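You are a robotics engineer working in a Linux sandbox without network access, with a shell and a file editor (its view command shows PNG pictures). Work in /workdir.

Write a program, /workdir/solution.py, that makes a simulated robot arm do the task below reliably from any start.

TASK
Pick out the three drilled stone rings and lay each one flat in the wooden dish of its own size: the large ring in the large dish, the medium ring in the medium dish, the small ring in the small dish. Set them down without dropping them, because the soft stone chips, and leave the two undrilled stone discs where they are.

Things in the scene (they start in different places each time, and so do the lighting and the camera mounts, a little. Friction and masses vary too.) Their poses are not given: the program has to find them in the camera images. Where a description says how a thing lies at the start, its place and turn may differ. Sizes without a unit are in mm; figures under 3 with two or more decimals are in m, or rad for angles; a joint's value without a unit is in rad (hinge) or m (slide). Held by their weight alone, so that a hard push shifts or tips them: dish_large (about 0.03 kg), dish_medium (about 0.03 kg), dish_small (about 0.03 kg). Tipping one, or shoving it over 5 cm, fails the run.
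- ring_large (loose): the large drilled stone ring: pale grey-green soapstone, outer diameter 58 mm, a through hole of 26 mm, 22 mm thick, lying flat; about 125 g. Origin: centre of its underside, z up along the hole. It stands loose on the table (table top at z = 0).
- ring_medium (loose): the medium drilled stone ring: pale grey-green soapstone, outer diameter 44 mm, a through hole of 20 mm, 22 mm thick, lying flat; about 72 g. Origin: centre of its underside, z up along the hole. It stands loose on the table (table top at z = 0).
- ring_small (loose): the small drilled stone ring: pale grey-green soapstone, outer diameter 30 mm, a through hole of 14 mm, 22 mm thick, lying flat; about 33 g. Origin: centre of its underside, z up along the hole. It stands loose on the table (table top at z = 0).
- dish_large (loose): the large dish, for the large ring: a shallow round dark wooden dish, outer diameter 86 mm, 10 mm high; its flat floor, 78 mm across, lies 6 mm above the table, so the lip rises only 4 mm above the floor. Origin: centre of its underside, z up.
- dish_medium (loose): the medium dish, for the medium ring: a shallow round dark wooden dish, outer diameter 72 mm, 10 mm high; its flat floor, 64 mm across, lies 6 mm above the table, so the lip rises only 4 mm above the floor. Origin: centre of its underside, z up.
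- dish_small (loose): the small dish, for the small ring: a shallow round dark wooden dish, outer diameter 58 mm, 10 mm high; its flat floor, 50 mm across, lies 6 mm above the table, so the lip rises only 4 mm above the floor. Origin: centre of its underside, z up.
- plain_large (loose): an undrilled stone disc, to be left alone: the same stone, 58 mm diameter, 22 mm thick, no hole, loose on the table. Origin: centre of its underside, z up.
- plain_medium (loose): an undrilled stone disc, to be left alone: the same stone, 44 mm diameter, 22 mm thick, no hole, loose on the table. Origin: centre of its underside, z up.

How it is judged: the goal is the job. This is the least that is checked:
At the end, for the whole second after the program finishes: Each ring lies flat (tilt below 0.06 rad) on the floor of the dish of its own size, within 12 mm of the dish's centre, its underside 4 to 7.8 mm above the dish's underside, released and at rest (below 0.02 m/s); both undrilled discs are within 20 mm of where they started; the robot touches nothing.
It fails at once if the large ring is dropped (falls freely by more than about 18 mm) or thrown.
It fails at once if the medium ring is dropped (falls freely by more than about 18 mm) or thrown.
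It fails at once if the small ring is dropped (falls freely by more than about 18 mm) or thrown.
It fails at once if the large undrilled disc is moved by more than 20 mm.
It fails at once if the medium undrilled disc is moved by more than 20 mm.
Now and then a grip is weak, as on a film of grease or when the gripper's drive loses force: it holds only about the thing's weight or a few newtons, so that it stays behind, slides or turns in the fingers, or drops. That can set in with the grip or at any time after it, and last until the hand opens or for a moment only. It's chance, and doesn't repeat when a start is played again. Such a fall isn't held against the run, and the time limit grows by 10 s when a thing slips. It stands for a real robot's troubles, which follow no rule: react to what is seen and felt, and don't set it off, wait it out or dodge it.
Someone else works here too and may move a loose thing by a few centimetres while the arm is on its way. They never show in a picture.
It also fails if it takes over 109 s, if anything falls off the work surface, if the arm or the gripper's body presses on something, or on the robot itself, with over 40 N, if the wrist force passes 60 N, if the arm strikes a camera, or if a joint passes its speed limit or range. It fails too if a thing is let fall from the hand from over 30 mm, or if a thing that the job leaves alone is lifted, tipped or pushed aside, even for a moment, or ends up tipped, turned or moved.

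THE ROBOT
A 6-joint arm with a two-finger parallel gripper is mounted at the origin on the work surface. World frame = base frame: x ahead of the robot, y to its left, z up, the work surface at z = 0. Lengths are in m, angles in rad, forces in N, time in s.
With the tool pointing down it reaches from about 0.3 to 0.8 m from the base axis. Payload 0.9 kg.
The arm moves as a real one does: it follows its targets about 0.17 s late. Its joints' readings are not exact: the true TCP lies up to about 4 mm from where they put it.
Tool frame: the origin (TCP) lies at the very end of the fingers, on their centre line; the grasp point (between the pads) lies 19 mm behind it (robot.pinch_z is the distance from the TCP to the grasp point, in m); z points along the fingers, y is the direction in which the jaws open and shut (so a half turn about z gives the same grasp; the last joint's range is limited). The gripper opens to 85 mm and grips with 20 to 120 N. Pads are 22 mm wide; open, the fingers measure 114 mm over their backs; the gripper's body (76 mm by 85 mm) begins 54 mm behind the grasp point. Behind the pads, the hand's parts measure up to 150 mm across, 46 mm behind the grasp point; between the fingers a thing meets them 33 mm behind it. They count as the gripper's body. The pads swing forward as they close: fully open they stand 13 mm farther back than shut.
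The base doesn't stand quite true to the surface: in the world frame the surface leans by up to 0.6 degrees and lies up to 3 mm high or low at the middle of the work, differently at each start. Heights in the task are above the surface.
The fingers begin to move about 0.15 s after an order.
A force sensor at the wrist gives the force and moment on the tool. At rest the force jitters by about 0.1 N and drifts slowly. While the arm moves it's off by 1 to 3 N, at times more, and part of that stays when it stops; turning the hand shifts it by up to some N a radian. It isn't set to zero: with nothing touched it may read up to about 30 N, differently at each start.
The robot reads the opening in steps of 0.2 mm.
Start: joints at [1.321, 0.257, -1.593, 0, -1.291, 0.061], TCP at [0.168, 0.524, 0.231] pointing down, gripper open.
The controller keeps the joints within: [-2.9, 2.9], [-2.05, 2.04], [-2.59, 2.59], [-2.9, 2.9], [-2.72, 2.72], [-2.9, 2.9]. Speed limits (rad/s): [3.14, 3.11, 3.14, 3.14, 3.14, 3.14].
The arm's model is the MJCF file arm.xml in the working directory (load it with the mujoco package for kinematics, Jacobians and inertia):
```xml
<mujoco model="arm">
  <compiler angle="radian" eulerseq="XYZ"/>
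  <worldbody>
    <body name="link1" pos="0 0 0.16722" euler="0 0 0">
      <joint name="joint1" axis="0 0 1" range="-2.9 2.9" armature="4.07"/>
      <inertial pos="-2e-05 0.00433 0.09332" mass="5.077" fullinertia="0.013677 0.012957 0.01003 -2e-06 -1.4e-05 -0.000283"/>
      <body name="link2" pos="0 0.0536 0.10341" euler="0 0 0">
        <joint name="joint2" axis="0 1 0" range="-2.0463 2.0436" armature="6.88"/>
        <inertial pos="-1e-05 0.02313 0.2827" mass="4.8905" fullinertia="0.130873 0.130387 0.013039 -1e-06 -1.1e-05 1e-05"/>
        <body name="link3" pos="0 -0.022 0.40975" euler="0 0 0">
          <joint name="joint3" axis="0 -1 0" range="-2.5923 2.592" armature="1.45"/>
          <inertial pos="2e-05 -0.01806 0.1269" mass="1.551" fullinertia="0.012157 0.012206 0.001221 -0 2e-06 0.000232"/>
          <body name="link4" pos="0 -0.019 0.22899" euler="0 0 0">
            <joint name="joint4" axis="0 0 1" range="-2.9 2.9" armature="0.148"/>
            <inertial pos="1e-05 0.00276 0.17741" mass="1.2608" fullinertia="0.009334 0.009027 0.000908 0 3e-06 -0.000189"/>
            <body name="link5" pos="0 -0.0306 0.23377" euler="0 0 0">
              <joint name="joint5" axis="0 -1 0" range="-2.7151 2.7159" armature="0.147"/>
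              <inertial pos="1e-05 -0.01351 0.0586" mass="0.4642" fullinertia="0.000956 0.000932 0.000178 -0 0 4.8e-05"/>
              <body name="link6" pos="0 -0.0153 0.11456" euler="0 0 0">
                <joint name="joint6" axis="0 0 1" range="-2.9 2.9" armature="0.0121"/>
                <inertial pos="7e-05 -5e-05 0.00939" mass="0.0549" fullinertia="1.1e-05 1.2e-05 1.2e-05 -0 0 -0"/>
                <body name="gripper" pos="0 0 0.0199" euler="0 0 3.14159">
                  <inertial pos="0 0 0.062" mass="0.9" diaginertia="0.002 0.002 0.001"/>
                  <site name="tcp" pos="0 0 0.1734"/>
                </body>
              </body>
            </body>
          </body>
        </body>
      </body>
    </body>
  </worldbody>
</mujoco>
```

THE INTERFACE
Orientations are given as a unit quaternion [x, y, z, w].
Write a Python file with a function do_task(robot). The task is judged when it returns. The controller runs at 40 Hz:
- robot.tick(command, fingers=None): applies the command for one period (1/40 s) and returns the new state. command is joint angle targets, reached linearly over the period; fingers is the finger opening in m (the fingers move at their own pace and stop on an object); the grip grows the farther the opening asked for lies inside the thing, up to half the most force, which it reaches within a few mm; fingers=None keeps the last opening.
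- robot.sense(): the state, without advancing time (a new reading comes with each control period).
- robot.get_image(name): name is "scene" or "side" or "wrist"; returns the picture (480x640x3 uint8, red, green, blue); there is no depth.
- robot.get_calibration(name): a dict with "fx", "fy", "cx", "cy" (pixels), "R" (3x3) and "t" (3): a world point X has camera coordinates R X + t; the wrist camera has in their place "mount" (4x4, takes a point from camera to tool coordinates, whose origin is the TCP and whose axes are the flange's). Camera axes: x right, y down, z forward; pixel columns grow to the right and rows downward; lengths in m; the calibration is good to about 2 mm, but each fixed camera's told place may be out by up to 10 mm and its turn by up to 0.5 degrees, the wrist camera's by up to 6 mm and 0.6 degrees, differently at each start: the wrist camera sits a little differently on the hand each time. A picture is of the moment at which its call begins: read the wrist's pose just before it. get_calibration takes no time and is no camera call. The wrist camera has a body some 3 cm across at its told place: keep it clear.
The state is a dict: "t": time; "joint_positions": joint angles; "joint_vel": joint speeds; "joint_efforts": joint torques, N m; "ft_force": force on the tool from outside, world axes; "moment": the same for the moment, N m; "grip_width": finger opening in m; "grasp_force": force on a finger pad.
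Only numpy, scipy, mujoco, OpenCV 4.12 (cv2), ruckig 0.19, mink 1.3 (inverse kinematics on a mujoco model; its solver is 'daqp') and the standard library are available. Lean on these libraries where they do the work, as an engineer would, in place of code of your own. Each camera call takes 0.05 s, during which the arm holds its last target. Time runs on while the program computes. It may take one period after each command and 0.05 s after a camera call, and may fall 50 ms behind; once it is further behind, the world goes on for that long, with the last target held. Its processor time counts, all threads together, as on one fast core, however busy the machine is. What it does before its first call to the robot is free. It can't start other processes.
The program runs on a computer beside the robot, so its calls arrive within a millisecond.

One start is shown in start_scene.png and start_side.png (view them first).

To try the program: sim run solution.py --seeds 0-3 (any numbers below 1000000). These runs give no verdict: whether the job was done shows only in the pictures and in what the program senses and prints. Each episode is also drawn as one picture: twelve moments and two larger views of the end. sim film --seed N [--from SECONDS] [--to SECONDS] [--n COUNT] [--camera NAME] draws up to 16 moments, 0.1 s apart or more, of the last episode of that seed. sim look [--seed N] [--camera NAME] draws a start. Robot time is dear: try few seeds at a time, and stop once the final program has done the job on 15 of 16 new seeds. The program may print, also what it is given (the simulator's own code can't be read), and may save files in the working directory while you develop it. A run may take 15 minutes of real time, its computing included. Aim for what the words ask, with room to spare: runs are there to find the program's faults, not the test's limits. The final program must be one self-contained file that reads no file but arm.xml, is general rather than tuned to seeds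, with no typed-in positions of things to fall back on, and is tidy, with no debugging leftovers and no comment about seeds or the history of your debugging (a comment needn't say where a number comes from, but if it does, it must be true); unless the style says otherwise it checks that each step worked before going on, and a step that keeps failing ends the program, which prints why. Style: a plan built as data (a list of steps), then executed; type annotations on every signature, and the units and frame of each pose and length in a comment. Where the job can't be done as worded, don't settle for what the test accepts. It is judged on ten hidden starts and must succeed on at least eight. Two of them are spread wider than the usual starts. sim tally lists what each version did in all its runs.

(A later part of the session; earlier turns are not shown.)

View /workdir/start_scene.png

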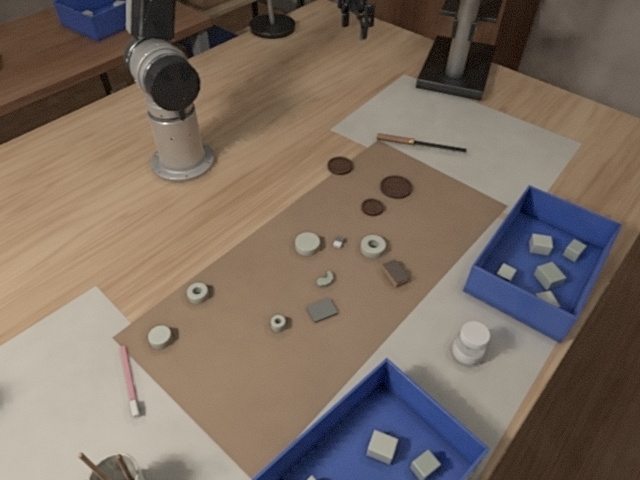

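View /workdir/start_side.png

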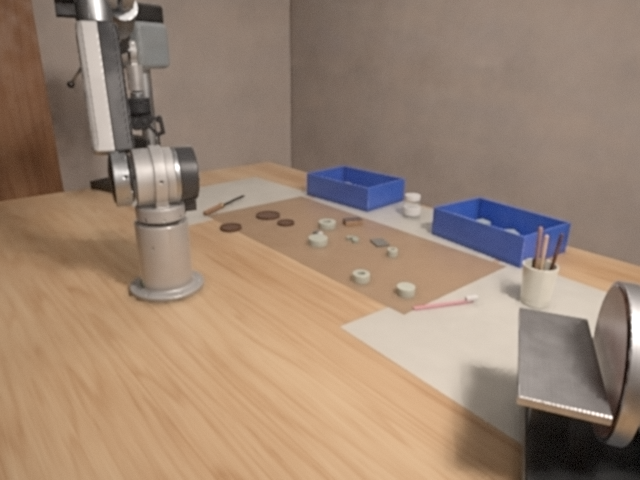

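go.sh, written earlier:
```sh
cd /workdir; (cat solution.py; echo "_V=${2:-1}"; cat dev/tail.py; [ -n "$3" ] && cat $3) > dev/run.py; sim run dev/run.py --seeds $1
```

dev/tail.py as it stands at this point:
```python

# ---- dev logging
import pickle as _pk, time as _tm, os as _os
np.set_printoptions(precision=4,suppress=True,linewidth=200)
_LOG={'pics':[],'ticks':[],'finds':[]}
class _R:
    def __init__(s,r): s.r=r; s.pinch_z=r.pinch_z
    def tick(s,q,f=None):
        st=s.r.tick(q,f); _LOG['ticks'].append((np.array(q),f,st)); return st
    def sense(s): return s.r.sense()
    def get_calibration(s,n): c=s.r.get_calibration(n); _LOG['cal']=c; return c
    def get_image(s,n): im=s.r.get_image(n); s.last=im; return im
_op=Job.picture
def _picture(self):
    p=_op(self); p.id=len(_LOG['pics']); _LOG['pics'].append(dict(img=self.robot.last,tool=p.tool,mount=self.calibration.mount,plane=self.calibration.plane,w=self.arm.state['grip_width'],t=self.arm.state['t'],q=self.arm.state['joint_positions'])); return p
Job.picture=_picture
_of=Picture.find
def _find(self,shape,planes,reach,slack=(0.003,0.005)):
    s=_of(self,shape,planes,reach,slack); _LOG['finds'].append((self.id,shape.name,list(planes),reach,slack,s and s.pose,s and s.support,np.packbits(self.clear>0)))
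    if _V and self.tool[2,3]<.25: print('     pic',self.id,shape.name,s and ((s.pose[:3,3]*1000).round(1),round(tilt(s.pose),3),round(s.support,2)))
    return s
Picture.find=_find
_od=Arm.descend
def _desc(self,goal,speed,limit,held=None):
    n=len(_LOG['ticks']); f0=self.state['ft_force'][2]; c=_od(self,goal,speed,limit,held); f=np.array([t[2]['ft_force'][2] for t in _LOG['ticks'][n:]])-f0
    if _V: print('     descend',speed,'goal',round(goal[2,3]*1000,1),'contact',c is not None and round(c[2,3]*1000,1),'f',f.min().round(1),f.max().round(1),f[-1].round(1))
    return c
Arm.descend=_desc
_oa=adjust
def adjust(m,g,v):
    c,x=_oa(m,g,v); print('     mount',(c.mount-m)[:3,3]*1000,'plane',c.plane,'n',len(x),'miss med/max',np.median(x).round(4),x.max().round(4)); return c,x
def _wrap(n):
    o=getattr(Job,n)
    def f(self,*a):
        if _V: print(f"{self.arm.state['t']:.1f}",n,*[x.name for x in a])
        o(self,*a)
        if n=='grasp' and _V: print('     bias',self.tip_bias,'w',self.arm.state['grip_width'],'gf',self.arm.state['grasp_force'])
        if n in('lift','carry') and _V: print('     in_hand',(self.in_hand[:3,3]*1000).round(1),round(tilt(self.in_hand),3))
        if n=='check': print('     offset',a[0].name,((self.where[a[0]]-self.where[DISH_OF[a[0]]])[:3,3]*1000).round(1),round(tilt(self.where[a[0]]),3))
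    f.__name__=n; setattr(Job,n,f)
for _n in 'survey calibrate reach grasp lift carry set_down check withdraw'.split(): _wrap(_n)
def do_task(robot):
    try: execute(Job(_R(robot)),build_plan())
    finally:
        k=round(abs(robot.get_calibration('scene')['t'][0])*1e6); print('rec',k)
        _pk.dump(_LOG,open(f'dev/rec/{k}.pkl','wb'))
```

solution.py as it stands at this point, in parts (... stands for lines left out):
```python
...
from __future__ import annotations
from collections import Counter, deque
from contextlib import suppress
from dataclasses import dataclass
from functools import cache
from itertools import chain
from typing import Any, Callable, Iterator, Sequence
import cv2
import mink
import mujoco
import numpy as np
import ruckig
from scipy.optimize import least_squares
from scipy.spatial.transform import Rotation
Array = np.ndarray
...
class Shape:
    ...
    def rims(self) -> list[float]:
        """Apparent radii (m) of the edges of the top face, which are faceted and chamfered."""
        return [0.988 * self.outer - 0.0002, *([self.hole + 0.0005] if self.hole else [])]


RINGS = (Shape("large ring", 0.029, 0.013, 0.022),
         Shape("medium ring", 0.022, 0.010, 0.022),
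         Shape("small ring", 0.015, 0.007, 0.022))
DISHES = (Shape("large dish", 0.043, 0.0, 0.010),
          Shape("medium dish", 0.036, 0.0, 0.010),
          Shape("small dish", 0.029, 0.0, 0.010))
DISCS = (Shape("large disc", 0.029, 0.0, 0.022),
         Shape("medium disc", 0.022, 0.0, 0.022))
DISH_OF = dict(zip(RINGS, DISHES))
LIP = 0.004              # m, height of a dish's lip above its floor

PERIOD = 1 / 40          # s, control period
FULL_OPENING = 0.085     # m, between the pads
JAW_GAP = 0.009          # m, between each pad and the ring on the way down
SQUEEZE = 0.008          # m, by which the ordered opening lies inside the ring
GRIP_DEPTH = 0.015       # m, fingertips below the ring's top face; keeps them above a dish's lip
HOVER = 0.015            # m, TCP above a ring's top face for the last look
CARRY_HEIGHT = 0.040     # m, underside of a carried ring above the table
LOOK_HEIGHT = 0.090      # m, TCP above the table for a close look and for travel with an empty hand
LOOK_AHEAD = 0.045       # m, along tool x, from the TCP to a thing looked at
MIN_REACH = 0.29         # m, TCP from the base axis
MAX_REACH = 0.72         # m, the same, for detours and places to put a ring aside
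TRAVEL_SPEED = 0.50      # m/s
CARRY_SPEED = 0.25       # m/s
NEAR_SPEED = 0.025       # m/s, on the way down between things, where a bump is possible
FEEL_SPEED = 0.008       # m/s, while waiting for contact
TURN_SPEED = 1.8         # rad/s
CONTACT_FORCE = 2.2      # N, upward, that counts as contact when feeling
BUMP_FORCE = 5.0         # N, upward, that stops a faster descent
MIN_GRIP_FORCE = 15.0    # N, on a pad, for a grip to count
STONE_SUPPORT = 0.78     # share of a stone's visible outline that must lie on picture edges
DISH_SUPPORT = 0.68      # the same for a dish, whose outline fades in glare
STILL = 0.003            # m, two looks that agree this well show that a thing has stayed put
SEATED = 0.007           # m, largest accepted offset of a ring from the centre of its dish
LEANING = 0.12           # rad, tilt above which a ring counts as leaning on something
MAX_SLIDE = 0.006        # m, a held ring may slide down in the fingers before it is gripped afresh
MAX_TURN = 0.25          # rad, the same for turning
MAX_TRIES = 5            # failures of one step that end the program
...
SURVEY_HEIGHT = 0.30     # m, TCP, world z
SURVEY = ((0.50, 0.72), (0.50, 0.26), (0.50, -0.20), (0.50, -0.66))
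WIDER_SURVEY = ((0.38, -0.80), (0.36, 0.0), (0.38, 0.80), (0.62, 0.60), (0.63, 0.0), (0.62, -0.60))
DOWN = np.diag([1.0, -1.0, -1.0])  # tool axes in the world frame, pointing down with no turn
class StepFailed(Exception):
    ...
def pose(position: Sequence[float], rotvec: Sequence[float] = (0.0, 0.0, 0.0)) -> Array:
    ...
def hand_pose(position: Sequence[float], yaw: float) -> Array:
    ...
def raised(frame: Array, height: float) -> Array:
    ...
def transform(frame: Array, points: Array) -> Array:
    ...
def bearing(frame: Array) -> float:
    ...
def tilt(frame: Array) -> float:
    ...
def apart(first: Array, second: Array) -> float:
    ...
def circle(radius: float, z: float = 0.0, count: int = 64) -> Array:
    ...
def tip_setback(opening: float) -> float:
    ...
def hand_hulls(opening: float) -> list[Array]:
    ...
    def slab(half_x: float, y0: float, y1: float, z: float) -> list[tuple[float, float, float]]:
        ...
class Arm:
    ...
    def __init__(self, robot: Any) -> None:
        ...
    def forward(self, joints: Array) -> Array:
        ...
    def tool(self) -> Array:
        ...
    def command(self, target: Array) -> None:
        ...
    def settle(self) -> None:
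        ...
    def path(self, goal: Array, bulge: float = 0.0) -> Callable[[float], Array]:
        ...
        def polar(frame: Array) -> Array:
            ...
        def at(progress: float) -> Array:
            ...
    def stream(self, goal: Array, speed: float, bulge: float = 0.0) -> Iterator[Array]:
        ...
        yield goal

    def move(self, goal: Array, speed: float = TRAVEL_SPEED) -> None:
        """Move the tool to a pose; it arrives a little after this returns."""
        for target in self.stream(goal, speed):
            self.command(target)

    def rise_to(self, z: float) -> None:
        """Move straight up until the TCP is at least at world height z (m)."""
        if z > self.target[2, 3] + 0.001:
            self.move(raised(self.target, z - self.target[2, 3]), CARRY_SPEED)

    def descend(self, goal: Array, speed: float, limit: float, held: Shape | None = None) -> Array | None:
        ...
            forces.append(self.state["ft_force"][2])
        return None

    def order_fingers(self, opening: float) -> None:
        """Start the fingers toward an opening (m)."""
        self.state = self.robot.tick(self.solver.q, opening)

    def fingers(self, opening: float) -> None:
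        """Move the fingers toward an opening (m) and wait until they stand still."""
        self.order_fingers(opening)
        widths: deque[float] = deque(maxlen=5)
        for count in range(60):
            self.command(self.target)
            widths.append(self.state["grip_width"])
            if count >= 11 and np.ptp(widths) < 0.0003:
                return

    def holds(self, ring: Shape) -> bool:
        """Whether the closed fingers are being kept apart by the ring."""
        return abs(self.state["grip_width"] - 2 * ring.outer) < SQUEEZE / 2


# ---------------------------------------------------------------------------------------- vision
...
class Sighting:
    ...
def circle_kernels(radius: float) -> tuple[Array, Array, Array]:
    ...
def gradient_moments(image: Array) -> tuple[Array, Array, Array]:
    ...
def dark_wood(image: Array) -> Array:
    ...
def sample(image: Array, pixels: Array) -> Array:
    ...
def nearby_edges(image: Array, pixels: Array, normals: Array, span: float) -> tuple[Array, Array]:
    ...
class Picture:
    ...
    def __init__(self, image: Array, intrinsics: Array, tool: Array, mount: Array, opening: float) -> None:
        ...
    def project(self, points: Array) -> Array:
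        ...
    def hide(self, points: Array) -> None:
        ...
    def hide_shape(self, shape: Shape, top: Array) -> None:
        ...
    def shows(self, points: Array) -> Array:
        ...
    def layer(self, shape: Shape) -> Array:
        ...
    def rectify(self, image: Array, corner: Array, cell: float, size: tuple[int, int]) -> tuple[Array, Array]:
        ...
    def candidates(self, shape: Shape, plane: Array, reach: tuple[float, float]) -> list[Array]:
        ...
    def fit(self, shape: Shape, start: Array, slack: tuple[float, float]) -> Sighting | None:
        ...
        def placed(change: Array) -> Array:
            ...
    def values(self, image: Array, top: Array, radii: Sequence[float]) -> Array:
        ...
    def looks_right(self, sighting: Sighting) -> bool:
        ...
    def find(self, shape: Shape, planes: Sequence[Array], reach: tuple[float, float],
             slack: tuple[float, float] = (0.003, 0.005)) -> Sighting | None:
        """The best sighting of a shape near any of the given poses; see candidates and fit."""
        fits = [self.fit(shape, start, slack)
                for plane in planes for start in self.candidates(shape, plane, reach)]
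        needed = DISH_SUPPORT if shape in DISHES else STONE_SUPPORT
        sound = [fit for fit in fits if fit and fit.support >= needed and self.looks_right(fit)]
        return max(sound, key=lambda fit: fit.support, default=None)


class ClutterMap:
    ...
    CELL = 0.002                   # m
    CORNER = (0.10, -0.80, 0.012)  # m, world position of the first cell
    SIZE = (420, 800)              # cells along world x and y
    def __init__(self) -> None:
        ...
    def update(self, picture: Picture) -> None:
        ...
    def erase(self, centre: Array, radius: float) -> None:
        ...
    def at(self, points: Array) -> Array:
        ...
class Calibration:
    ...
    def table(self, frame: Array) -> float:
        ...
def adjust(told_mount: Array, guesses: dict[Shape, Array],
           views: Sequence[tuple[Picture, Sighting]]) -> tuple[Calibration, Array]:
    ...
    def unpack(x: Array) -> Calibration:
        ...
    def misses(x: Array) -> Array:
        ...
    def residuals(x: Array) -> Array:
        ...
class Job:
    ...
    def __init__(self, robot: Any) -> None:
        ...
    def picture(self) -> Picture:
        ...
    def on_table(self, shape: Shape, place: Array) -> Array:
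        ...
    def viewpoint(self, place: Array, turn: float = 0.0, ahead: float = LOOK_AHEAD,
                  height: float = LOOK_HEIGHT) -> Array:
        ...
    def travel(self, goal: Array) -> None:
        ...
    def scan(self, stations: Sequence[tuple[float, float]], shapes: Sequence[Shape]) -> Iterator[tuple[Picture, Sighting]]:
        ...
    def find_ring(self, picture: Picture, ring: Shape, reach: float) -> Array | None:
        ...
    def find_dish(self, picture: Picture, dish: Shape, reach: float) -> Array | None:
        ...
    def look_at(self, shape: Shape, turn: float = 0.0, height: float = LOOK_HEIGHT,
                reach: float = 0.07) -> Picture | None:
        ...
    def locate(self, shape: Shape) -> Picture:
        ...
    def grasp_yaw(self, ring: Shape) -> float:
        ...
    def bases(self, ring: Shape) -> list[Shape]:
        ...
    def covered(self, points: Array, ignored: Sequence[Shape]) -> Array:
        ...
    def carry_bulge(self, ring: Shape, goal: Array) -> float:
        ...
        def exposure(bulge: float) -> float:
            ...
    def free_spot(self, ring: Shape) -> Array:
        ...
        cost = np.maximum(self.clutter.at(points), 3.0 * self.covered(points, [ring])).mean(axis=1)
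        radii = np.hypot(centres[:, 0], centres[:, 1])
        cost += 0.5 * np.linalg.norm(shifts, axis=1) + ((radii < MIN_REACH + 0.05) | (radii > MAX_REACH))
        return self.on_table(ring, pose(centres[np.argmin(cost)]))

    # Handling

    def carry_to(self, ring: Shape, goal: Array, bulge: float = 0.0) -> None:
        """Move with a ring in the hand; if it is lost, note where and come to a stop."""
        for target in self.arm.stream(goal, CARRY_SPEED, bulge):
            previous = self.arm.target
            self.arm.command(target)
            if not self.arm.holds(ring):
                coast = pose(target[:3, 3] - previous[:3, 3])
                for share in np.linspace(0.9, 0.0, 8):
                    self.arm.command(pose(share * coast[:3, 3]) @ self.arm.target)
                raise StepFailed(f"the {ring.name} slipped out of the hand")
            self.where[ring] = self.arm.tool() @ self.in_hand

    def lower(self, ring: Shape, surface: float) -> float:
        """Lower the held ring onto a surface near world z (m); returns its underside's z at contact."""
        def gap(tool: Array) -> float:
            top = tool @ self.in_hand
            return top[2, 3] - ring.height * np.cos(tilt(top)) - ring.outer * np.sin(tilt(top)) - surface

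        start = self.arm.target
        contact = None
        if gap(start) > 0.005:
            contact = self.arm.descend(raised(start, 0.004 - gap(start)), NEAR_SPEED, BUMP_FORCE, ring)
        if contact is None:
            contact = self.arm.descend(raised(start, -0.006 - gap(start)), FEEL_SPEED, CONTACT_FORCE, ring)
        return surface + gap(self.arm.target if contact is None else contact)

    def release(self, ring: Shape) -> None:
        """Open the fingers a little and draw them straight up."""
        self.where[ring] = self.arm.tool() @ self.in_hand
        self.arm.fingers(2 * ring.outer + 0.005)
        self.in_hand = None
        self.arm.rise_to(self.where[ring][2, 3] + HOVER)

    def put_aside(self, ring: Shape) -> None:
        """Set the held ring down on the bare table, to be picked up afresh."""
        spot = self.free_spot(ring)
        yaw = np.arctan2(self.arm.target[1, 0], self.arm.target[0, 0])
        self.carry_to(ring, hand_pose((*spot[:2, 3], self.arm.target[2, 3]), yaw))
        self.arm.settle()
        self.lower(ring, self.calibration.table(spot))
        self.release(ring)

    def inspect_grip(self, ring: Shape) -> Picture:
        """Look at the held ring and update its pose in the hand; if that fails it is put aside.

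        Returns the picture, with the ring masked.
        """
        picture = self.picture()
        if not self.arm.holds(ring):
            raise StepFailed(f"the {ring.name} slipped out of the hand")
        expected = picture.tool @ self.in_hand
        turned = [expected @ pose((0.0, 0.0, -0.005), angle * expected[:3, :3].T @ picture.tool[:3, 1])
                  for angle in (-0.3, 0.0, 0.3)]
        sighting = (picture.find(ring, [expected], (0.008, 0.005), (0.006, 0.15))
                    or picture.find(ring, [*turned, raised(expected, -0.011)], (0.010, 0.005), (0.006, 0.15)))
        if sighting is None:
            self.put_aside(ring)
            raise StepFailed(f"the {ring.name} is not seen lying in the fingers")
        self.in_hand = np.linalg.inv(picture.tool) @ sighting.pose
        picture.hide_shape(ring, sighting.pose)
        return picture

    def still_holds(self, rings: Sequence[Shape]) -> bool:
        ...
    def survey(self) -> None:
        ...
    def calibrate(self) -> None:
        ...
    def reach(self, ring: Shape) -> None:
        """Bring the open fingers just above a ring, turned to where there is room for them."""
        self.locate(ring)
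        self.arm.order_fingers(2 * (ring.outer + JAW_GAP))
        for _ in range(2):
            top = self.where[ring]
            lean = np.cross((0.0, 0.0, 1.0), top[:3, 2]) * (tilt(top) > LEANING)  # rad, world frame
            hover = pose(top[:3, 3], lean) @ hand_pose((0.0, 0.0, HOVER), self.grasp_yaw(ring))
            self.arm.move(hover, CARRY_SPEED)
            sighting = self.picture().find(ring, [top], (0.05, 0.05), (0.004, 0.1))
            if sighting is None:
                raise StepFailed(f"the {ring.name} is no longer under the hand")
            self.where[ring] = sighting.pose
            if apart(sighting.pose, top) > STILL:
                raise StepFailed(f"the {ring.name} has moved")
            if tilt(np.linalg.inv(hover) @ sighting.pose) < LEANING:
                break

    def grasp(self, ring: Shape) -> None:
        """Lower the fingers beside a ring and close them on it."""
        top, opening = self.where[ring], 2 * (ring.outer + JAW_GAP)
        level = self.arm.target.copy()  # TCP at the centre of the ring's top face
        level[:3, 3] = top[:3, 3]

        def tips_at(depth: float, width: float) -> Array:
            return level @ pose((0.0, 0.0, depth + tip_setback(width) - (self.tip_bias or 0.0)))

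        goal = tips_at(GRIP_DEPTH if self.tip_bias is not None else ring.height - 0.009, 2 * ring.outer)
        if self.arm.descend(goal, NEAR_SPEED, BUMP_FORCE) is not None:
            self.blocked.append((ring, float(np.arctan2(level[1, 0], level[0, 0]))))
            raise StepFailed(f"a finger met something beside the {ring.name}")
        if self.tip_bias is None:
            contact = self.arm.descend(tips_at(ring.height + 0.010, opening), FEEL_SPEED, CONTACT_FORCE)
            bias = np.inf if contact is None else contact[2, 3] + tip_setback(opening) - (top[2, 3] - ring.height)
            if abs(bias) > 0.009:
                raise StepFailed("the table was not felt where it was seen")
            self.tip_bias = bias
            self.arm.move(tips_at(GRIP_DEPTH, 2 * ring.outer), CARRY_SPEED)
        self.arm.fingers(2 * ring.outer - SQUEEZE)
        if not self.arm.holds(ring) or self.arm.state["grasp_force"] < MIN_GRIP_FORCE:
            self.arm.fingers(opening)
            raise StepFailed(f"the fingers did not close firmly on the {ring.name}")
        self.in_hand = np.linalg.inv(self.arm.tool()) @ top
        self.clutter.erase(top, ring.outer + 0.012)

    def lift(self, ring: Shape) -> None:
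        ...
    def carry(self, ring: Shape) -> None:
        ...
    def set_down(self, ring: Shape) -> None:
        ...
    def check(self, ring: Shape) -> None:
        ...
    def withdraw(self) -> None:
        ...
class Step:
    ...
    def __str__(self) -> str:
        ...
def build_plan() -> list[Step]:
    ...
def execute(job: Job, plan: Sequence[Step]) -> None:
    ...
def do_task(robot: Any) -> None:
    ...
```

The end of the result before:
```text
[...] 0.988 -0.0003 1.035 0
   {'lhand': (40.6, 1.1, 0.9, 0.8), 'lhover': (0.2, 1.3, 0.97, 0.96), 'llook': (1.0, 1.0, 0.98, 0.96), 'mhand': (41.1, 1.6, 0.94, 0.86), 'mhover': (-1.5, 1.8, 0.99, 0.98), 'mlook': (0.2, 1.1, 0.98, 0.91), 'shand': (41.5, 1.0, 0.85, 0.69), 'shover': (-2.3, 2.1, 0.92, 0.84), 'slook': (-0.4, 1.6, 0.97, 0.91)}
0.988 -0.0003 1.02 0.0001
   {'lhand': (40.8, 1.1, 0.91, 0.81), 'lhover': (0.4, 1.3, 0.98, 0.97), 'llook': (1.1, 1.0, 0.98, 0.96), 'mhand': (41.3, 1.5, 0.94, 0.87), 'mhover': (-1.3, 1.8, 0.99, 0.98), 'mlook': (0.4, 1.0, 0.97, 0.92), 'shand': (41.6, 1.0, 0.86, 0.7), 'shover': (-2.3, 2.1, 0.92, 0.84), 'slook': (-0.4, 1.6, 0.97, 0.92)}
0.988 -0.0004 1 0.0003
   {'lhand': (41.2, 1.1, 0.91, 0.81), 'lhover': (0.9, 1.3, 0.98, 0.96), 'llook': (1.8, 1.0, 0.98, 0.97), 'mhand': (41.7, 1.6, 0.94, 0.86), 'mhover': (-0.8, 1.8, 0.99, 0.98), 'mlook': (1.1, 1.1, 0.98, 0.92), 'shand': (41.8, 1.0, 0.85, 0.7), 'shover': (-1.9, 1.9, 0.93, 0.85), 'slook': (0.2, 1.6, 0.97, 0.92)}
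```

```bash
cd /workdir; python - <<'E'
exec(open('dev/ed.py').read())
span('        """Apparent radii (m)','\n\nRINGS','''        """Apparent radii (m) of the top face's edges; those of stone are faceted and chamfered."""
        if self in DISHES:
            return [self.outer]
        return [0.988 * self.outer - 0.0003, *([1.035 * self.hole] if self.hole else [])]
''')
span("STONE_SUPPORT = 0.78","STILL =","MIN_SUPPORT = 0.75       # share of a thing's visible outline that must lie on picture edges\nHELD_SUPPORT = 0.65      # the same for a ring in the hand, which is shaded by the fingers\n")
rep("        needed = DISH_SUPPORT if shape in DISHES else STONE_SUPPORT\n","")
rep("slack: tuple[float, float] = (0.003, 0.005)) -> Sighting | None:","slack: tuple[float, float], needed: float = MIN_SUPPORT) -> Sighting | None:")
rep('''"""The best sighting of a shape near any of the given poses; see candidates and fit."""''','''"""The best sighting with the needed support near any of the poses; see candidates and fit."""''')
span("        sighting = (picture.find(ring, [expected]","        if sighting is None:\n            self.put_aside",'''        slipped = [*turned, raised(expected, -0.011)]
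        sighting = (picture.find(ring, [expected], (0.008, 0.005), (0.004, 0.15))
                    or picture.find(ring, [expected, *slipped], (0.010, 0.005), (0.004, 0.15), HELD_SUPPORT))
''')
rep("(0.05, 0.05), (0.004, 0.1))","(0.05, 0.05), (0.002, 0.1))")
span("    def fingers(self","    def holds(",'''    def fingers(self, opening: float, climb: float = 0.0) -> None:
        """Move the fingers toward an opening (m) and wait until they stand still.

        The tool rises at climb (m/s) meanwhile: closing pads swing down and would press the ring
        against the table.
        """
        self.order_fingers(opening)
        widths: deque[float] = deque(maxlen=5)
        for count in range(60):
            self.command(raised(self.target, climb * PERIOD * (count < 16)))
            widths.append(self.state["grip_width"])
            if count >= 11 and np.ptp(widths) < 0.0003:
                return

''')
rep('''        return abs(self.state["grip_width"] - 2 * ring.outer) < SQUEEZE / 2
''','''        return abs(self.state["grip_width"] - 2 * ring.outer) < 0.6 * SQUEEZE

    def grips_firmly(self, ring: Shape) -> bool:
        """Whether the ring is held with enough force to be carried."""
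        return self.holds(ring) and self.state["grasp_force"] > MIN_GRIP_FORCE
''')
rep('''        self.arm.fingers(2 * ring.outer - SQUEEZE)
        if not self.arm.holds(ring) or self.arm.state["grasp_force"] < MIN_GRIP_FORCE:
''','''        self.arm.fingers(2 * ring.outer - SQUEEZE, climb=0.005)
        if not self.arm.grips_firmly(ring):
''')
rep("SQUEEZE = 0.008 ","SQUEEZE = 0.010 "); rep("< 0.6 * SQUEEZE","< SQUEEZE / 2")
rep("GRIP_DEPTH = 0.015 ","GRIP_DEPTH = 0.016 ")
span("    def carry_to(self","    def lower(self",'''    def carry_to(self, ring: Shape, goal: Array, bulge: float = 0.0) -> None:
        """Move with a ring in the hand. If the grip fails, stop and put down what is still held."""
        for target in self.arm.stream(goal, CARRY_SPEED, bulge):
            stride = target[:3, 3] - self.arm.target[:3, 3]  # m per period, world frame
            self.arm.command(target)
            if not self.arm.grips_firmly(ring):
                self.arm.brake(stride)
                if not self.arm.holds(ring):
                    raise StepFailed(f"the {ring.name} slipped out of the hand")
                self.put_aside(ring)
                raise StepFailed(f"the grip on the {ring.name} went weak")
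            self.where[ring] = self.arm.tool() @ self.in_hand

''')
rep('''    def rise_to(self''','''    def brake(self, stride: Array) -> None:
        """Come smoothly to rest from a motion of stride (m per period, world frame)."""
        for share in np.linspace(0.8, 0.0, 5):
            self.command(pose(share * stride) @ self.target)

    def rise_to(self''')
span("    def put_aside(self","    def inspect_grip",'''    def put_aside(self, ring: Shape) -> None:
        """Set the held ring down, to be picked up afresh: on bare table, or back where it lay."""
        self.where[ring] = self.arm.target @ self.in_hand
        surface = self.calibration.table(self.arm.target)
        if self.where[ring][2, 3] - ring.height - surface > CARRY_HEIGHT - 0.012:
            spot = self.free_spot(ring)
            self.arm.move(pose((*(spot - self.where[ring])[:2, 3], 0.0)) @ self.arm.target, CARRY_SPEED)
            self.where[ring], surface = spot, self.calibration.table(spot)
        self.arm.settle()
        self.lower(ring, surface)
        self.release(ring)

''')
save()
E
sed -i 's/def _find(self,shape,planes,reach,slack=(0.003,0.005))/def _find(self,shape,planes,reach,slack,needed=MIN_SUPPORT)/; s/_of(self,shape,planes,reach,slack)/_of(self,shape,planes,reach,slack,needed)/' dev/tail.py; bash dev/go.sh 1,4,6,13 | grep -v "pic [456] " | cut -c1-200
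```

```text
seed 1: ran (61.0 s, 1.2 s of it while the program computed)
  peaks (forces smoothed over 0.04 s; joint_speed as a share of its limit): {'wrist_N': 20.68, 'joint_speed': 0.58}
  printed:
    0.0 survey
    6.6 calibrate
         mount [1.7819 5.9285 0.0841] plane [ 0.0022 -0.003  -0.0004] n 25 miss med/max 0.0001 0.0006
    12.0 reach large ring
         pic 7 large ring (array([ 432.9, -293.2,   24.3]), 0.001, 0.99)
         pic 8 large ring (array([ 432.6, -292.9,   23.7]), 0.02, 0.98)
    15.1 grasp large ring
         descend 0.025 goal 5.9 contact False f -0.6 0.4 0.1
         descend 0.008 goal -18.1 contact -6.4 f -0.4 10.7 10.7
         bias 0.001696181891815498 w 0.055493 gf 63.464065566658974
    19.4 lift large ring
         pic 9 large ring (array([ 432.9, -293.9,   64.6]), 0.018, 0.91)
         in_hand [  1.1   0.4 -19.3] 0.017
    20.3 carry large ring
         pic 10 large ring (array([ 314.8, -156.8,   63.6]), 0.021, 0.85)
         pic 10 large dish (array([ 386.8, -192.8,   11.3]), 0.0, 1.0)
         pic 11 large ring (array([ 386.2, -192.4,   63.3]), 0.003, 0.85)
         pic 11 large dish (array([ 385.8, -192.4,   11.2]), 0.0, 1.0)
         in_hand [  1.    0.4 -19.1] 0.004
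    23.4 set_down large ring
         descend 0.025 goal 14.2 contact False f -0.4 0.7 0.3
         descend 0.008 goal 4.2 contact 10.3 f -0.4 15.7 15.4
    27.0 check large ring
         pic 12 large ring (array([ 387.3, -193.3,   30.7]), 0.001, 0.98)
         pic 12 large dish (array([ 386.7, -192.8,   11.1]), 0.0, 0.98)
         offset large ring [ 0.6 -0.5 19.6] 0.001
    28.0 reach medium ring
         pic 13 medium ring (array([609.7, -36.1,  22.3]), 0.0, 0.98)
         pic 14 medium ring (array([608.9, -35.9,  21.6]), 0.015, 0.99)
    30.6 grasp medium ring
         descend 0.025 goal 5.2 contact False f -0.4 0.6 0.1
         bias 0.001696181891815498 w 0.041356000000000004 gf 60.947827938075534
    32.7 lift medium ring
         pic 15 medium ring (array([608.4, -36.5,  63.1]), 0.017, 0.96)
         in_hand [ -0.1   0.4 -16.2] 0.017
    33.5 carry medium ring
         pic 16 medium ring (array([ 496.8, -254.1,   63.2]), 0.019, 0.91)
         pic 16 medium dish (array([ 554. , -283.8,   10.7]), 0.0, 1.0)
         pic 17 medium ring (array([ 553.4, -283.6,   63.1]), 0.01, 0.93)
         pic 17 medium dish (array([ 553. , -283.3,   10.7]), 0.0, 1.0)
         in_hand [ -0.2   0.4 -16. ] 0.011
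    36.2 set_down medium ring
         descend 0.025 goal 16.9 contact False f -0.1 0.6 0.2
         descend 0.008 goal 6.9 contact 12.5 f -0.2 8.0 8.0
    39.8 check medium ring
         pic 18 medium ring (array([ 554.9, -284.3,   29.7]), 0.0, 0.99)
         pic 18 medium dish (array([ 554. , -283.7,   10.6]), 0.0, 1.0)
         offset medium ring [ 1.  -0.7 19.1] 0.0
    40.8 reach small ring
         pic 19 small ring (array([672.1, 198. ,  22.5]), 0.001, 0.96)
         pic 20 small ring (array([670.8, 198. ,  20.6]), 0.015, 0.97)
    43.9 grasp small ring
         descend 0.025 goal 5.8 contact False f -1.1 -0.0 -0.5
         bias 0.001696181891815498 w 0.027219 gf 59.79743872628205
    46.0 lift small ring
         pic 21 small ring (array([670.1, 197.1,  63.1]), 0.019, 0.9)
         in_hand [ -0.4   0.5 -14.9] 0.018
    46.9 carry small ring
         pic 22 small ring (array([295. , 370.4,  63. ]), 0.019, 0.76)
         pic 22 small dish (array([332.3, 405.5,  11.1]), 0.0, 1.0)
         pic 23 small ring (array([331.7, 405.5,  62.6]), 0.014, 0.84)
         pic 23 small dish (array([330.9, 404. ,  11.1]), 0.0, 0.97)
         in_hand [ -0.5   1.  -14.4] 0.015
    50.2 set_down small ring
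         descend 0.025 goal 18.9 contact False f -1.0 0.2 -0.6
         descend 0.008 goal 8.9 contact 14.3 f -0.1 10.5 10.5
    53.9 check small ring
         pic 24 small ring (array([332.9, 406.9,  30.7]), 0.0, 0.98)
         pic 24 small dish (array([332.1, 405.7,  10.9]), 0.0, 1.0)
         offset small ring [ 0.8  1.2 19.8] 0.0
    54.9 check medium ring
         pic 25 medium ring (array([ 555. , -284.4,   29.8]), 0.0, 0.99)
         pic 25 medium dish (array([ 554. , -283.7,   10.6]), 0.0, 1.0)
         offset medium ring [ 1.  -0.7 19.2] 0.0
    57.3 check large ring
         pic 26 large ring (array([ 387.3, -193.3,   30.8]), 0.001, 0.98)
         pic 26 large dish (array([ 386.6, -192.7,   11.1]), 0.0, 0.98)
         offset large ring [ 0.6 -0.7 19.7] 0.001
    58.7 withdraw
    Done at 59.7 s: each ring was seen lying in its dish.
    rec 405988
seed 4: ran (59.19 s, 1.29 s of it while the program computed)
  peaks (forces smoothed over 0.04 s; joint_speed as a share of its limit): {'wrist_N': 21.98, 'joint_speed': 0.57}
  printed:
    0.0 survey
    6.6 calibrate
         mount [-1.425   1.7767  0.007 ] plane [ 0.0002 -0.002  -0.0019] n 25 miss med/max 0.0002 0.0007
    12.7 reach large ring
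         pic 7 large ring (array([514. ,   7.8,  20.6]), 0.001, 0.98)
         pic 8 large ring (array([513.5,   7.7,  20.1]), 0.011, 1.0)
    15.8 grasp large ring
         descend 0.025 goal 2.3 contact False f -0.5 0.4 -0.1
         descend 0.008 goal -21.7 contact -4.3 f -0.4 10.6 10.5
         bias 0.007411175008435095 w 0.056126 gf 63.6867868155241
    19.5 lift large ring
         pic 9 large ring (array([515. ,   7.2,  63. ]), 0.01, 0.96)
         in_hand [  1.5   0.4 -13.9] 0.01
    20.3 carry large ring
         pic 10 large ring (array([393.3, 175.1,  61.4]), 0.013, 0.94)
         pic 10 large dish (array([464.9, 209.1,   8.9]), 0.0, 1.0)
         pic 11 large ring (array([464.2, 209.4,  61.3]), 0.003, 0.94)
         pic 11 large dish (array([464.5, 208.7,   8.9]), 0.0, 1.0)
         in_hand [  1.6   0.3 -14.1] 0.003
    23.0 set_down large ring
         descend 0.025 goal 16.9 contact False f -0.6 0.2 -0.3
         descend 0.008 goal 6.9 contact 12.5 f -0.2 10.2 10.2
    26.6 check large ring
         pic 12 large ring (array([465.2, 209.1,  27.3]), 0.0, 1.0)
         pic 12 large dish (array([464.8, 209. ,   8.9]), 0.0, 1.0)
         offset large ring [ 0.4  0.1 18.4] 0.0
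    27.6 reach medium ring
         pic 13 medium ring (array([ 628.8, -274. ,   20.2]), 0.001, 1.0)
         pic 14 medium ring (array([ 628. , -274. ,   19.6]), 0.01, 1.0)
    30.6 grasp medium ring
         descend 0.025 goal 8.9 contact False f -0.5 0.4 0.1
         bias 0.007411175008435095 w 0.041778 gf 58.26023641973734
    32.5 lift medium ring
         pic 15 medium ring (array([ 627.9, -274.5,   62.5]), 0.029, 0.94)
         in_hand [  0.4   0.4 -11. ] 0.029
    33.4 carry medium ring
         pic 16 medium ring (array([ 395.3, -235.6,   61.9]), 0.005, 0.96)
         pic 16 medium dish (array([ 451. , -268.1,    9.8]), 0.0, 1.0)
         pic 17 medium ring (array([ 450.8, -268. ,   62.7]), 0.026, 0.99)
         pic 17 medium dish (array([ 450.1, -268. ,    9.8]), 0.0, 0.97)
         in_hand [  0.7   0.6 -11.5] 0.025
    36.5 set_down medium ring
         descend 0.025 goal 20.9 contact False f -0.6 0.4 0.2
         descend 0.008 goal 10.9 contact 15.9 f -0.6 10.1 10.1
    40.1 check medium ring
         pic 18 medium ring (array([ 451.2, -267.4,   27.5]), 0.0, 1.0)
         pic 18 medium dish (array([ 450.9, -268.2,    9.8]), 0.0, 1.0)
         offset medium ring [ 0.4  0.8 17.7] 0.0
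    41.1 reach small ring
         pic 19 small ring (array([ 369.4, -295.8,   21.1]), 0.0, 0.98)
         pic 20 small ring (array([ 368.6, -295.9,   19.7]), 0.017, 0.97)
    43.4 grasp small ring
         descend 0.025 goal 10.5 contact False f -0.4 0.7 0.2
         bias 0.007411175008435095 w 0.027641000000000002 gf 57.54805650562048
    45.2 lift small ring
         pic 21 small ring (array([ 368.5, -296.3,   63.2]), 0.018, 0.93)
         in_hand [ 0.3  0.5 -9.3] 0.018
    46.1 carry small ring
         pic 22 small ring (array([504.4, -94.3,  62.4]), 0.011, 0.96)
         pic 22 small dish (array([ 555.5, -103.2,    9.3]), 0.0, 1.0)
         pic 23 small ring (array([ 555.4, -102.3,   62.7]), 0.024, 0.95)
         pic 23 small dish (array([ 554.5, -103.3,    9.3]), 0.0, 1.0)
         in_hand [  0.8   0.5 -10.6] 0.024
    48.9 set_down small ring
         descend 0.025 goal 21.1 contact False f -0.8 0.4 -0.5
         descend 0.008 goal 11.1 contact 16.1 f -0.0 9.3 9.2
    52.6 check small ring
         pic 24 small ring (array([ 555.1, -103.3,   26.2]), 0.0, 1.0)
         pic 24 small dish (array([ 555.4, -103.2,    9.3]), 0.0, 1.0)
         offset small ring [-0.3 -0.1 16.8] 0.0
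    53.6 check medium ring
         pic 25 medium ring (array([ 451.2, -267.4,   27.5]), 0.0, 1.0)
         pic 25 medium dish (array([ 450.8, -268.2,    9.8]), 0.0, 1.0)
         offset medium ring [ 0.4  0.8 17.7] 0.0
    54.9 check large ring
         pic 26 large ring (array([465.3, 209.2,  27.3]), 0.0, 1.0)
         pic 26 large dish (array([464.9, 209. ,   8.9]), 0.0, 1.0)
         offset large ring [ 0.4  0.1 18.4] 0.0
    56.9 withdraw
    Done at 57.8 s: each ring was seen lying in its dish.
    rec 386610
seed 6: ran (61.08 s, 1.27 s of it while the program computed)
  peaks (forces smoothed over 0.04 s; joint_speed as a share of its limit): {'wrist_N': 23.23, 'joint_speed': 0.65}
  printed:
    0.0 survey
    6.6 calibrate
         mount [-0.2025 -0.2006  0.2652] plane [ 0.0076 -0.0012  0.0025] n 24 miss med/max 0.0002 0.0004
    12.0 reach large ring
         pic 7 large ring (array([464.4, 295.4,  30.2]), 0.001, 0.96)
         pic 8 large ring (array([463.9, 295. ,  29.5]), 0.002, 0.98)
    15.3 grasp large ring
         descend 0.025 goal 11.7 contact False f -0.6 0.4 -0.1
         descend 0.008 goal -12.3 contact -4.0 f -0.4 10.4 10.4
         bias -0.0017006859352410968 w 0.055282000000000005 gf 63.47262589260936
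    20.1 lift large ring
         pic 9 large ring (array([464.8, 294.7,  71.3]), 0.015, 0.9)
         in_hand [  0.8   0.4 -22.6] 0.015
    20.9 carry large ring
         pic 10 large ring (array([ 302.7, -264.3,   69.9]), 0.048, 0.91)
         pic 10 large dish (array([ 362.7, -315.8,   16.5]), 0.0, 1.0)
         pic 11 large ring (array([ 362. , -315.3,   69.1]), 0.03, 0.95)
         pic 11 large dish (array([ 361.7, -315.4,   16.4]), 0.0, 1.0)
         in_hand [  1.2   0.7 -23.2] 0.029
    25.1 set_down large ring
         descend 0.025 goal 16.1 contact False f -0.8 0.0 -0.2
         descend 0.008 goal 6.1 contact 12.3 f -0.2 11.5 11.5
    28.6 check large ring
         pic 12 large ring (array([ 362.4, -315.9,   35.8]), 0.001, 0.98)
         pic 12 large dish (array([ 362.7, -315.7,   16.5]), 0.0, 1.0)
         offset large ring [-0.3 -0.3 19.3] 0.001
    29.6 reach medium ring
         pic 13 medium ring (array([ 550.7, -271.6,   28. ]), 0.0, 1.0)
         pic 14 medium ring (array([ 550.1, -271.6,   27.3]), 0.014, 0.98)
    32.0 grasp medium ring
         descend 0.025 goal 7.5 contact False f -0.3 0.8 0.6
         bias -0.0017006859352410968 w 0.0422 gf 57.432859260588884
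    34.2 lift medium ring
         pic 15 medium ring (array([ 549.8, -271.9,   69.2]), 0.014, 0.97)
         in_hand [  0.2   0.5 -20. ] 0.013
    35.1 carry medium ring
         pic 16 medium ring (array([460.6,  58.1,  68. ]), 0.018, 0.91)
         pic 16 medium dish (array([526.1,  65.1,  17.1]), 0.0, 1.0)
         pic 17 medium ring (array([525.3,  65.6,  67.6]), 0.014, 0.95)
         pic 17 medium dish (array([525.1,  64.6,  17.1]), 0.0, 1.0)
         in_hand [  0.    0.5 -18.2] 0.014
    38.4 set_down medium ring
         descend 0.025 goal 21.1 contact False f -0.3 0.4 0.2
         descend 0.008 goal 11.1 contact 15.7 f -0.5 9.7 9.7
    42.0 check medium ring
         pic 18 medium ring (array([527. ,  65.6,  35.8]), 0.0, 0.98)
         pic 18 medium dish (array([526.1,  65.1,  17.1]), 0.0, 1.0)
         offset medium ring [ 0.9  0.5 18.7] 0.0
    43.0 reach small ring
         pic 19 small ring (array([425.7, 194.7,  29.4]), 0.001, 0.98)
         pic 20 small ring (array([424.9, 194.5,  28.2]), 0.009, 0.95)
    45.5 grasp small ring
         descend 0.025 goal 9.9 contact False f -0.6 0.6 -0.3
         bias -0.0017006859352410968 w 0.027641000000000002 gf 57.46878907084465
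    47.6 lift small ring
         pic 21 small ring (array([424.8, 193.6,  70.4]), 0.021, 0.83)
         in_hand [  0.1   0.5 -18. ] 0.02
    48.5 carry small ring
         pic 22 small ring None
         pic 22 small ring (array([508.9, 269.4,  67.6]), 0.031, 0.82)
         pic 22 small dish (array([555.4, 294.9,  17.7]), 0.0, 1.0)
         pic 23 small ring (array([555.5, 295.2,  68.4]), 0.026, 0.85)
         pic 23 small dish (array([554.8, 294. ,  17.7]), 0.0, 1.0)
         in_hand [ -0.8   0.8 -16.5] 0.026
    50.8 set_down small ring
         descend 0.025 goal 23.5 contact False f -0.2 0.6 0.3
         descend 0.008 goal 13.5 contact 16.4 f -0.4 8.1 7.9
    54.6 check small ring
         pic 24 small ring (array([556.9, 295.8,  36.2]), 0.001, 0.98)
         pic 24 small dish (array([555.3, 294.9,  17.7]), 0.0, 1.0)
         offset small ring [ 1.6  0.9 18.5] 0.001
    55.6 check medium ring
         pic 25 medium ring (array([527. ,  65.5,  35.5]), 0.0, 0.98)
         pic 25 medium dish (array([526.1,  65.1,  17.1]), 0.0, 0.98)
         offset medium ring [ 0.9  0.4 18.5] 0.0
    57.0 check large ring
         pic 26 large ring (array([ 362.4, -315.9,   35.8]), 0.001, 0.98)
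         pic 26 large dish (array([ 362.6, -315.6,   16.4]), 0.0, 1.0)
         offset large ring [-0.2 -0.2 19.4] 0.001
    58.8 withdraw
    Done at 59.7 s: each ring was seen lying in its dish.
    rec 403520
seed 13: ran (74.96 s, 1.31 s of it while the program computed)
  peaks (forces smoothed over 0.04 s; joint_speed as a share of its limit): {'wrist_N': 28.34, 'joint_speed': 0.57}; upsets: ['ring_large was moved 32 mm at 7.7 s']
  printed:
    0.0 survey
    6.6 calibrate
         mount [ 0.3978 -0.6444  0.1323] plane [ 0.0034 -0.0002  0.0025] n 22 miss med/max 0.0002 0.0004
    12.3 reach large ring
         pic 7 large ring (array([ 369.7, -292.8,   26.2]), 0.004, 0.98)
         pic 8 large ring (array([ 369.5, -292.7,   25.6]), 0.003, 0.99)
         pic 9 large ring (array([ 369.6, -292.8,   26. ]), 0.012, 0.98)
    16.5 grasp large ring
         descend 0.025 goal 8.2 contact False f -0.3 0.5 0.3
         descend 0.008 goal -15.8 contact -7.4 f -0.5 11.4 11.3
         bias -0.0015985836005932008 w 0.056548 gf 63.72031610459089
    21.2 lift large ring
         pic 10 large ring (array([ 370.4, -293.5,   65. ]), 0.033, 0.87)
         in_hand [  1.    0.6 -21.4] 0.032
    22.0 carry large ring
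         pic 11 large ring (array([469. ,  81.9,  66. ]), 0.028, 0.91)
         pic 11 large dish (array([546.2,  96.8,  13.7]), 0.0, 1.0)
         pic 12 large ring (array([545.6,  97.5,  66.1]), 0.014, 0.93)
         pic 12 large dish (array([545.6,  96.5,  13.6]), 0.0, 1.0)
         in_hand [  1.    0.5 -21.8] 0.015
    25.5 set_down large ring
         descend 0.025 goal 14.4 contact False f -0.5 0.4 -0.1
         descend 0.008 goal 4.4 contact 10.0 f 0.0 9.0 8.9
    29.1 check large ring
         pic 13 large ring (array([546.7,  97.2,  32.5]), 0.001, 1.0)
         pic 13 large dish (array([546.3,  96.6,  13.8]), 0.0, 1.0)
         offset large ring [ 0.4  0.6 18.7] 0.001
    30.1 reach medium ring
         pic 14 medium ring (array([402.8, 380.1,  27. ]), 0.0, 1.0)
         pic 15 medium ring (array([402.8, 379.7,  26.4]), 0.013, 0.99)
    32.9 grasp medium ring
         descend 0.025 goal 6.7 contact False f -0.8 0.3 -0.4
         bias -0.0015985836005932008 w 0.0422 gf 57.219990491867065
    35.2 lift medium ring
         pic 16 medium ring (array([403.3, 378.9,  66.1]), 0.02, 0.92)
         in_hand [ -0.3   0.6 -18.7] 0.019
    36.0 carry medium ring
         descend 0.025 goal 11.4 contact False f -0.4 0.7 0.2
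         descend 0.008 goal 1.4 contact 9.3 f -0.3 14.8 14.7
    41.1 s, carry medium ring: the grip on the medium ring went weak
    41.1 reach medium ring
         pic 17 medium ring (array([390.2,  95. ,  26.1]), 0.0, 1.0)
         pic 18 medium ring (array([390. ,  94.8,  25.4]), 0.011, 1.0)
    43.5 grasp medium ring
         descend 0.025 goal 5.7 contact False f -0.2 0.6 0.0
         bias -0.0015985836005932008 w 0.0422 gf 56.92807495594025
    45.8 lift medium ring
         pic 19 medium ring (array([390.1,  94. ,  65.4]), 0.026, 0.93)
         in_hand [ -0.4   0.6 -18.5] 0.025
    46.6 carry medium ring
         pic 20 medium ring (array([ 418.5, -289.4,   64.7]), 0.025, 0.85)
         pic 20 medium dish (array([ 473.9, -326.6,   12.8]), 0.0, 1.0)
         pic 21 medium ring (array([ 473.7, -326.6,   64.7]), 0.03, 0.83)
         pic 21 medium dish (array([ 472.9, -326.2,   12.6]), 0.0, 1.0)
         in_hand [ -0.7   0.4 -18.3] 0.03
    50.0 set_down medium ring
         descend 0.025 goal 17.1 contact False f -0.6 0.4 -0.4
         descend 0.008 goal 7.1 contact 11.6 f -0.0 8.5 8.5
    53.7 check medium ring
         pic 22 medium ring (array([ 475.1, -327.7,   31.6]), 0.0, 0.97)
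         pic 22 medium dish (array([ 474. , -326.6,   12.7]), 0.0, 1.0)
         offset medium ring [ 1.2 -1.2 18.9] 0.0
    54.7 reach small ring
         pic 23 small ring (array([643.8, -17.3,  27. ]), 0.001, 0.99)
         pic 24 small ring (array([643.6, -17.3,  25.1]), 0.025, 0.99)
    58.1 grasp small ring
         descend 0.025 goal 7.0 contact False f -0.3 0.6 0.1
         bias -0.0015985836005932008 w 0.027641000000000002 gf 57.970912121236324
    60.3 lift small ring
         pic 25 small ring (array([643.7, -17.8,  64.5]), 0.032, 0.91)
         in_hand [ -0.4   0.5 -16.6] 0.032
    61.1 carry small ring
         pic 26 small ring (array([583.3, 258.1,  68. ]), 0.036, 0.86)
         pic 26 small dish (array([629.3, 281.1,  14.2]), 0.0, 1.0)
         pic 27 small ring (array([628.5, 282.2,  67.8]), 0.038, 0.94)
         pic 27 small dish (array([628.5, 280.6,  14.1]), 0.0, 1.0)
         in_hand [  0.    0.2 -18. ] 0.038
    64.1 set_down small ring
         descend 0.025 goal 18.8 contact False f -0.3 0.7 0.2
         descend 0.008 goal 8.8 contact 14.7 f -0.4 6.1 6.0
    67.7 check small ring
         pic 28 small ring (array([630.3, 280.9,  33.2]), 0.001, 0.98)
         pic 28 small dish (array([629.4, 281.1,  14.2]), 0.0, 1.0)
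         offset small ring [ 0.9 -0.1 19. ] 0.001
    68.6 check medium ring
         pic 29 medium ring (array([ 475.1, -327.7,   31.6]), 0.001, 0.97)
         pic 29 medium dish (array([ 473.9, -326.6,   12.7]), 0.0, 1.0)
         offset medium ring [ 1.2 -1.2 19. ] 0.001
    70.8 check large ring
         pic 30 large ring (array([546.7,  97.3,  32.5]), 0.0, 1.0)
         pic 30 large dish (array([546.3,  96.7,  13.8]), 0.0, 1.0)
         offset large ring [ 0.5  0.6 18.7] 0.0
    72.6 withdraw
    Done at 73.6 s: each ring was seen lying in its dish.
    rec 382891
seed 1 drawn, picture: /workdir/pics/film_13_1.png
seed 4 drawn, picture: /workdir/pics/film_13_4.png
seed 6 drawn, picture: /workdir/pics/film_13_6.png
seed 13 drawn, picture: /workdir/pics/film_13_13.png
4 run
```

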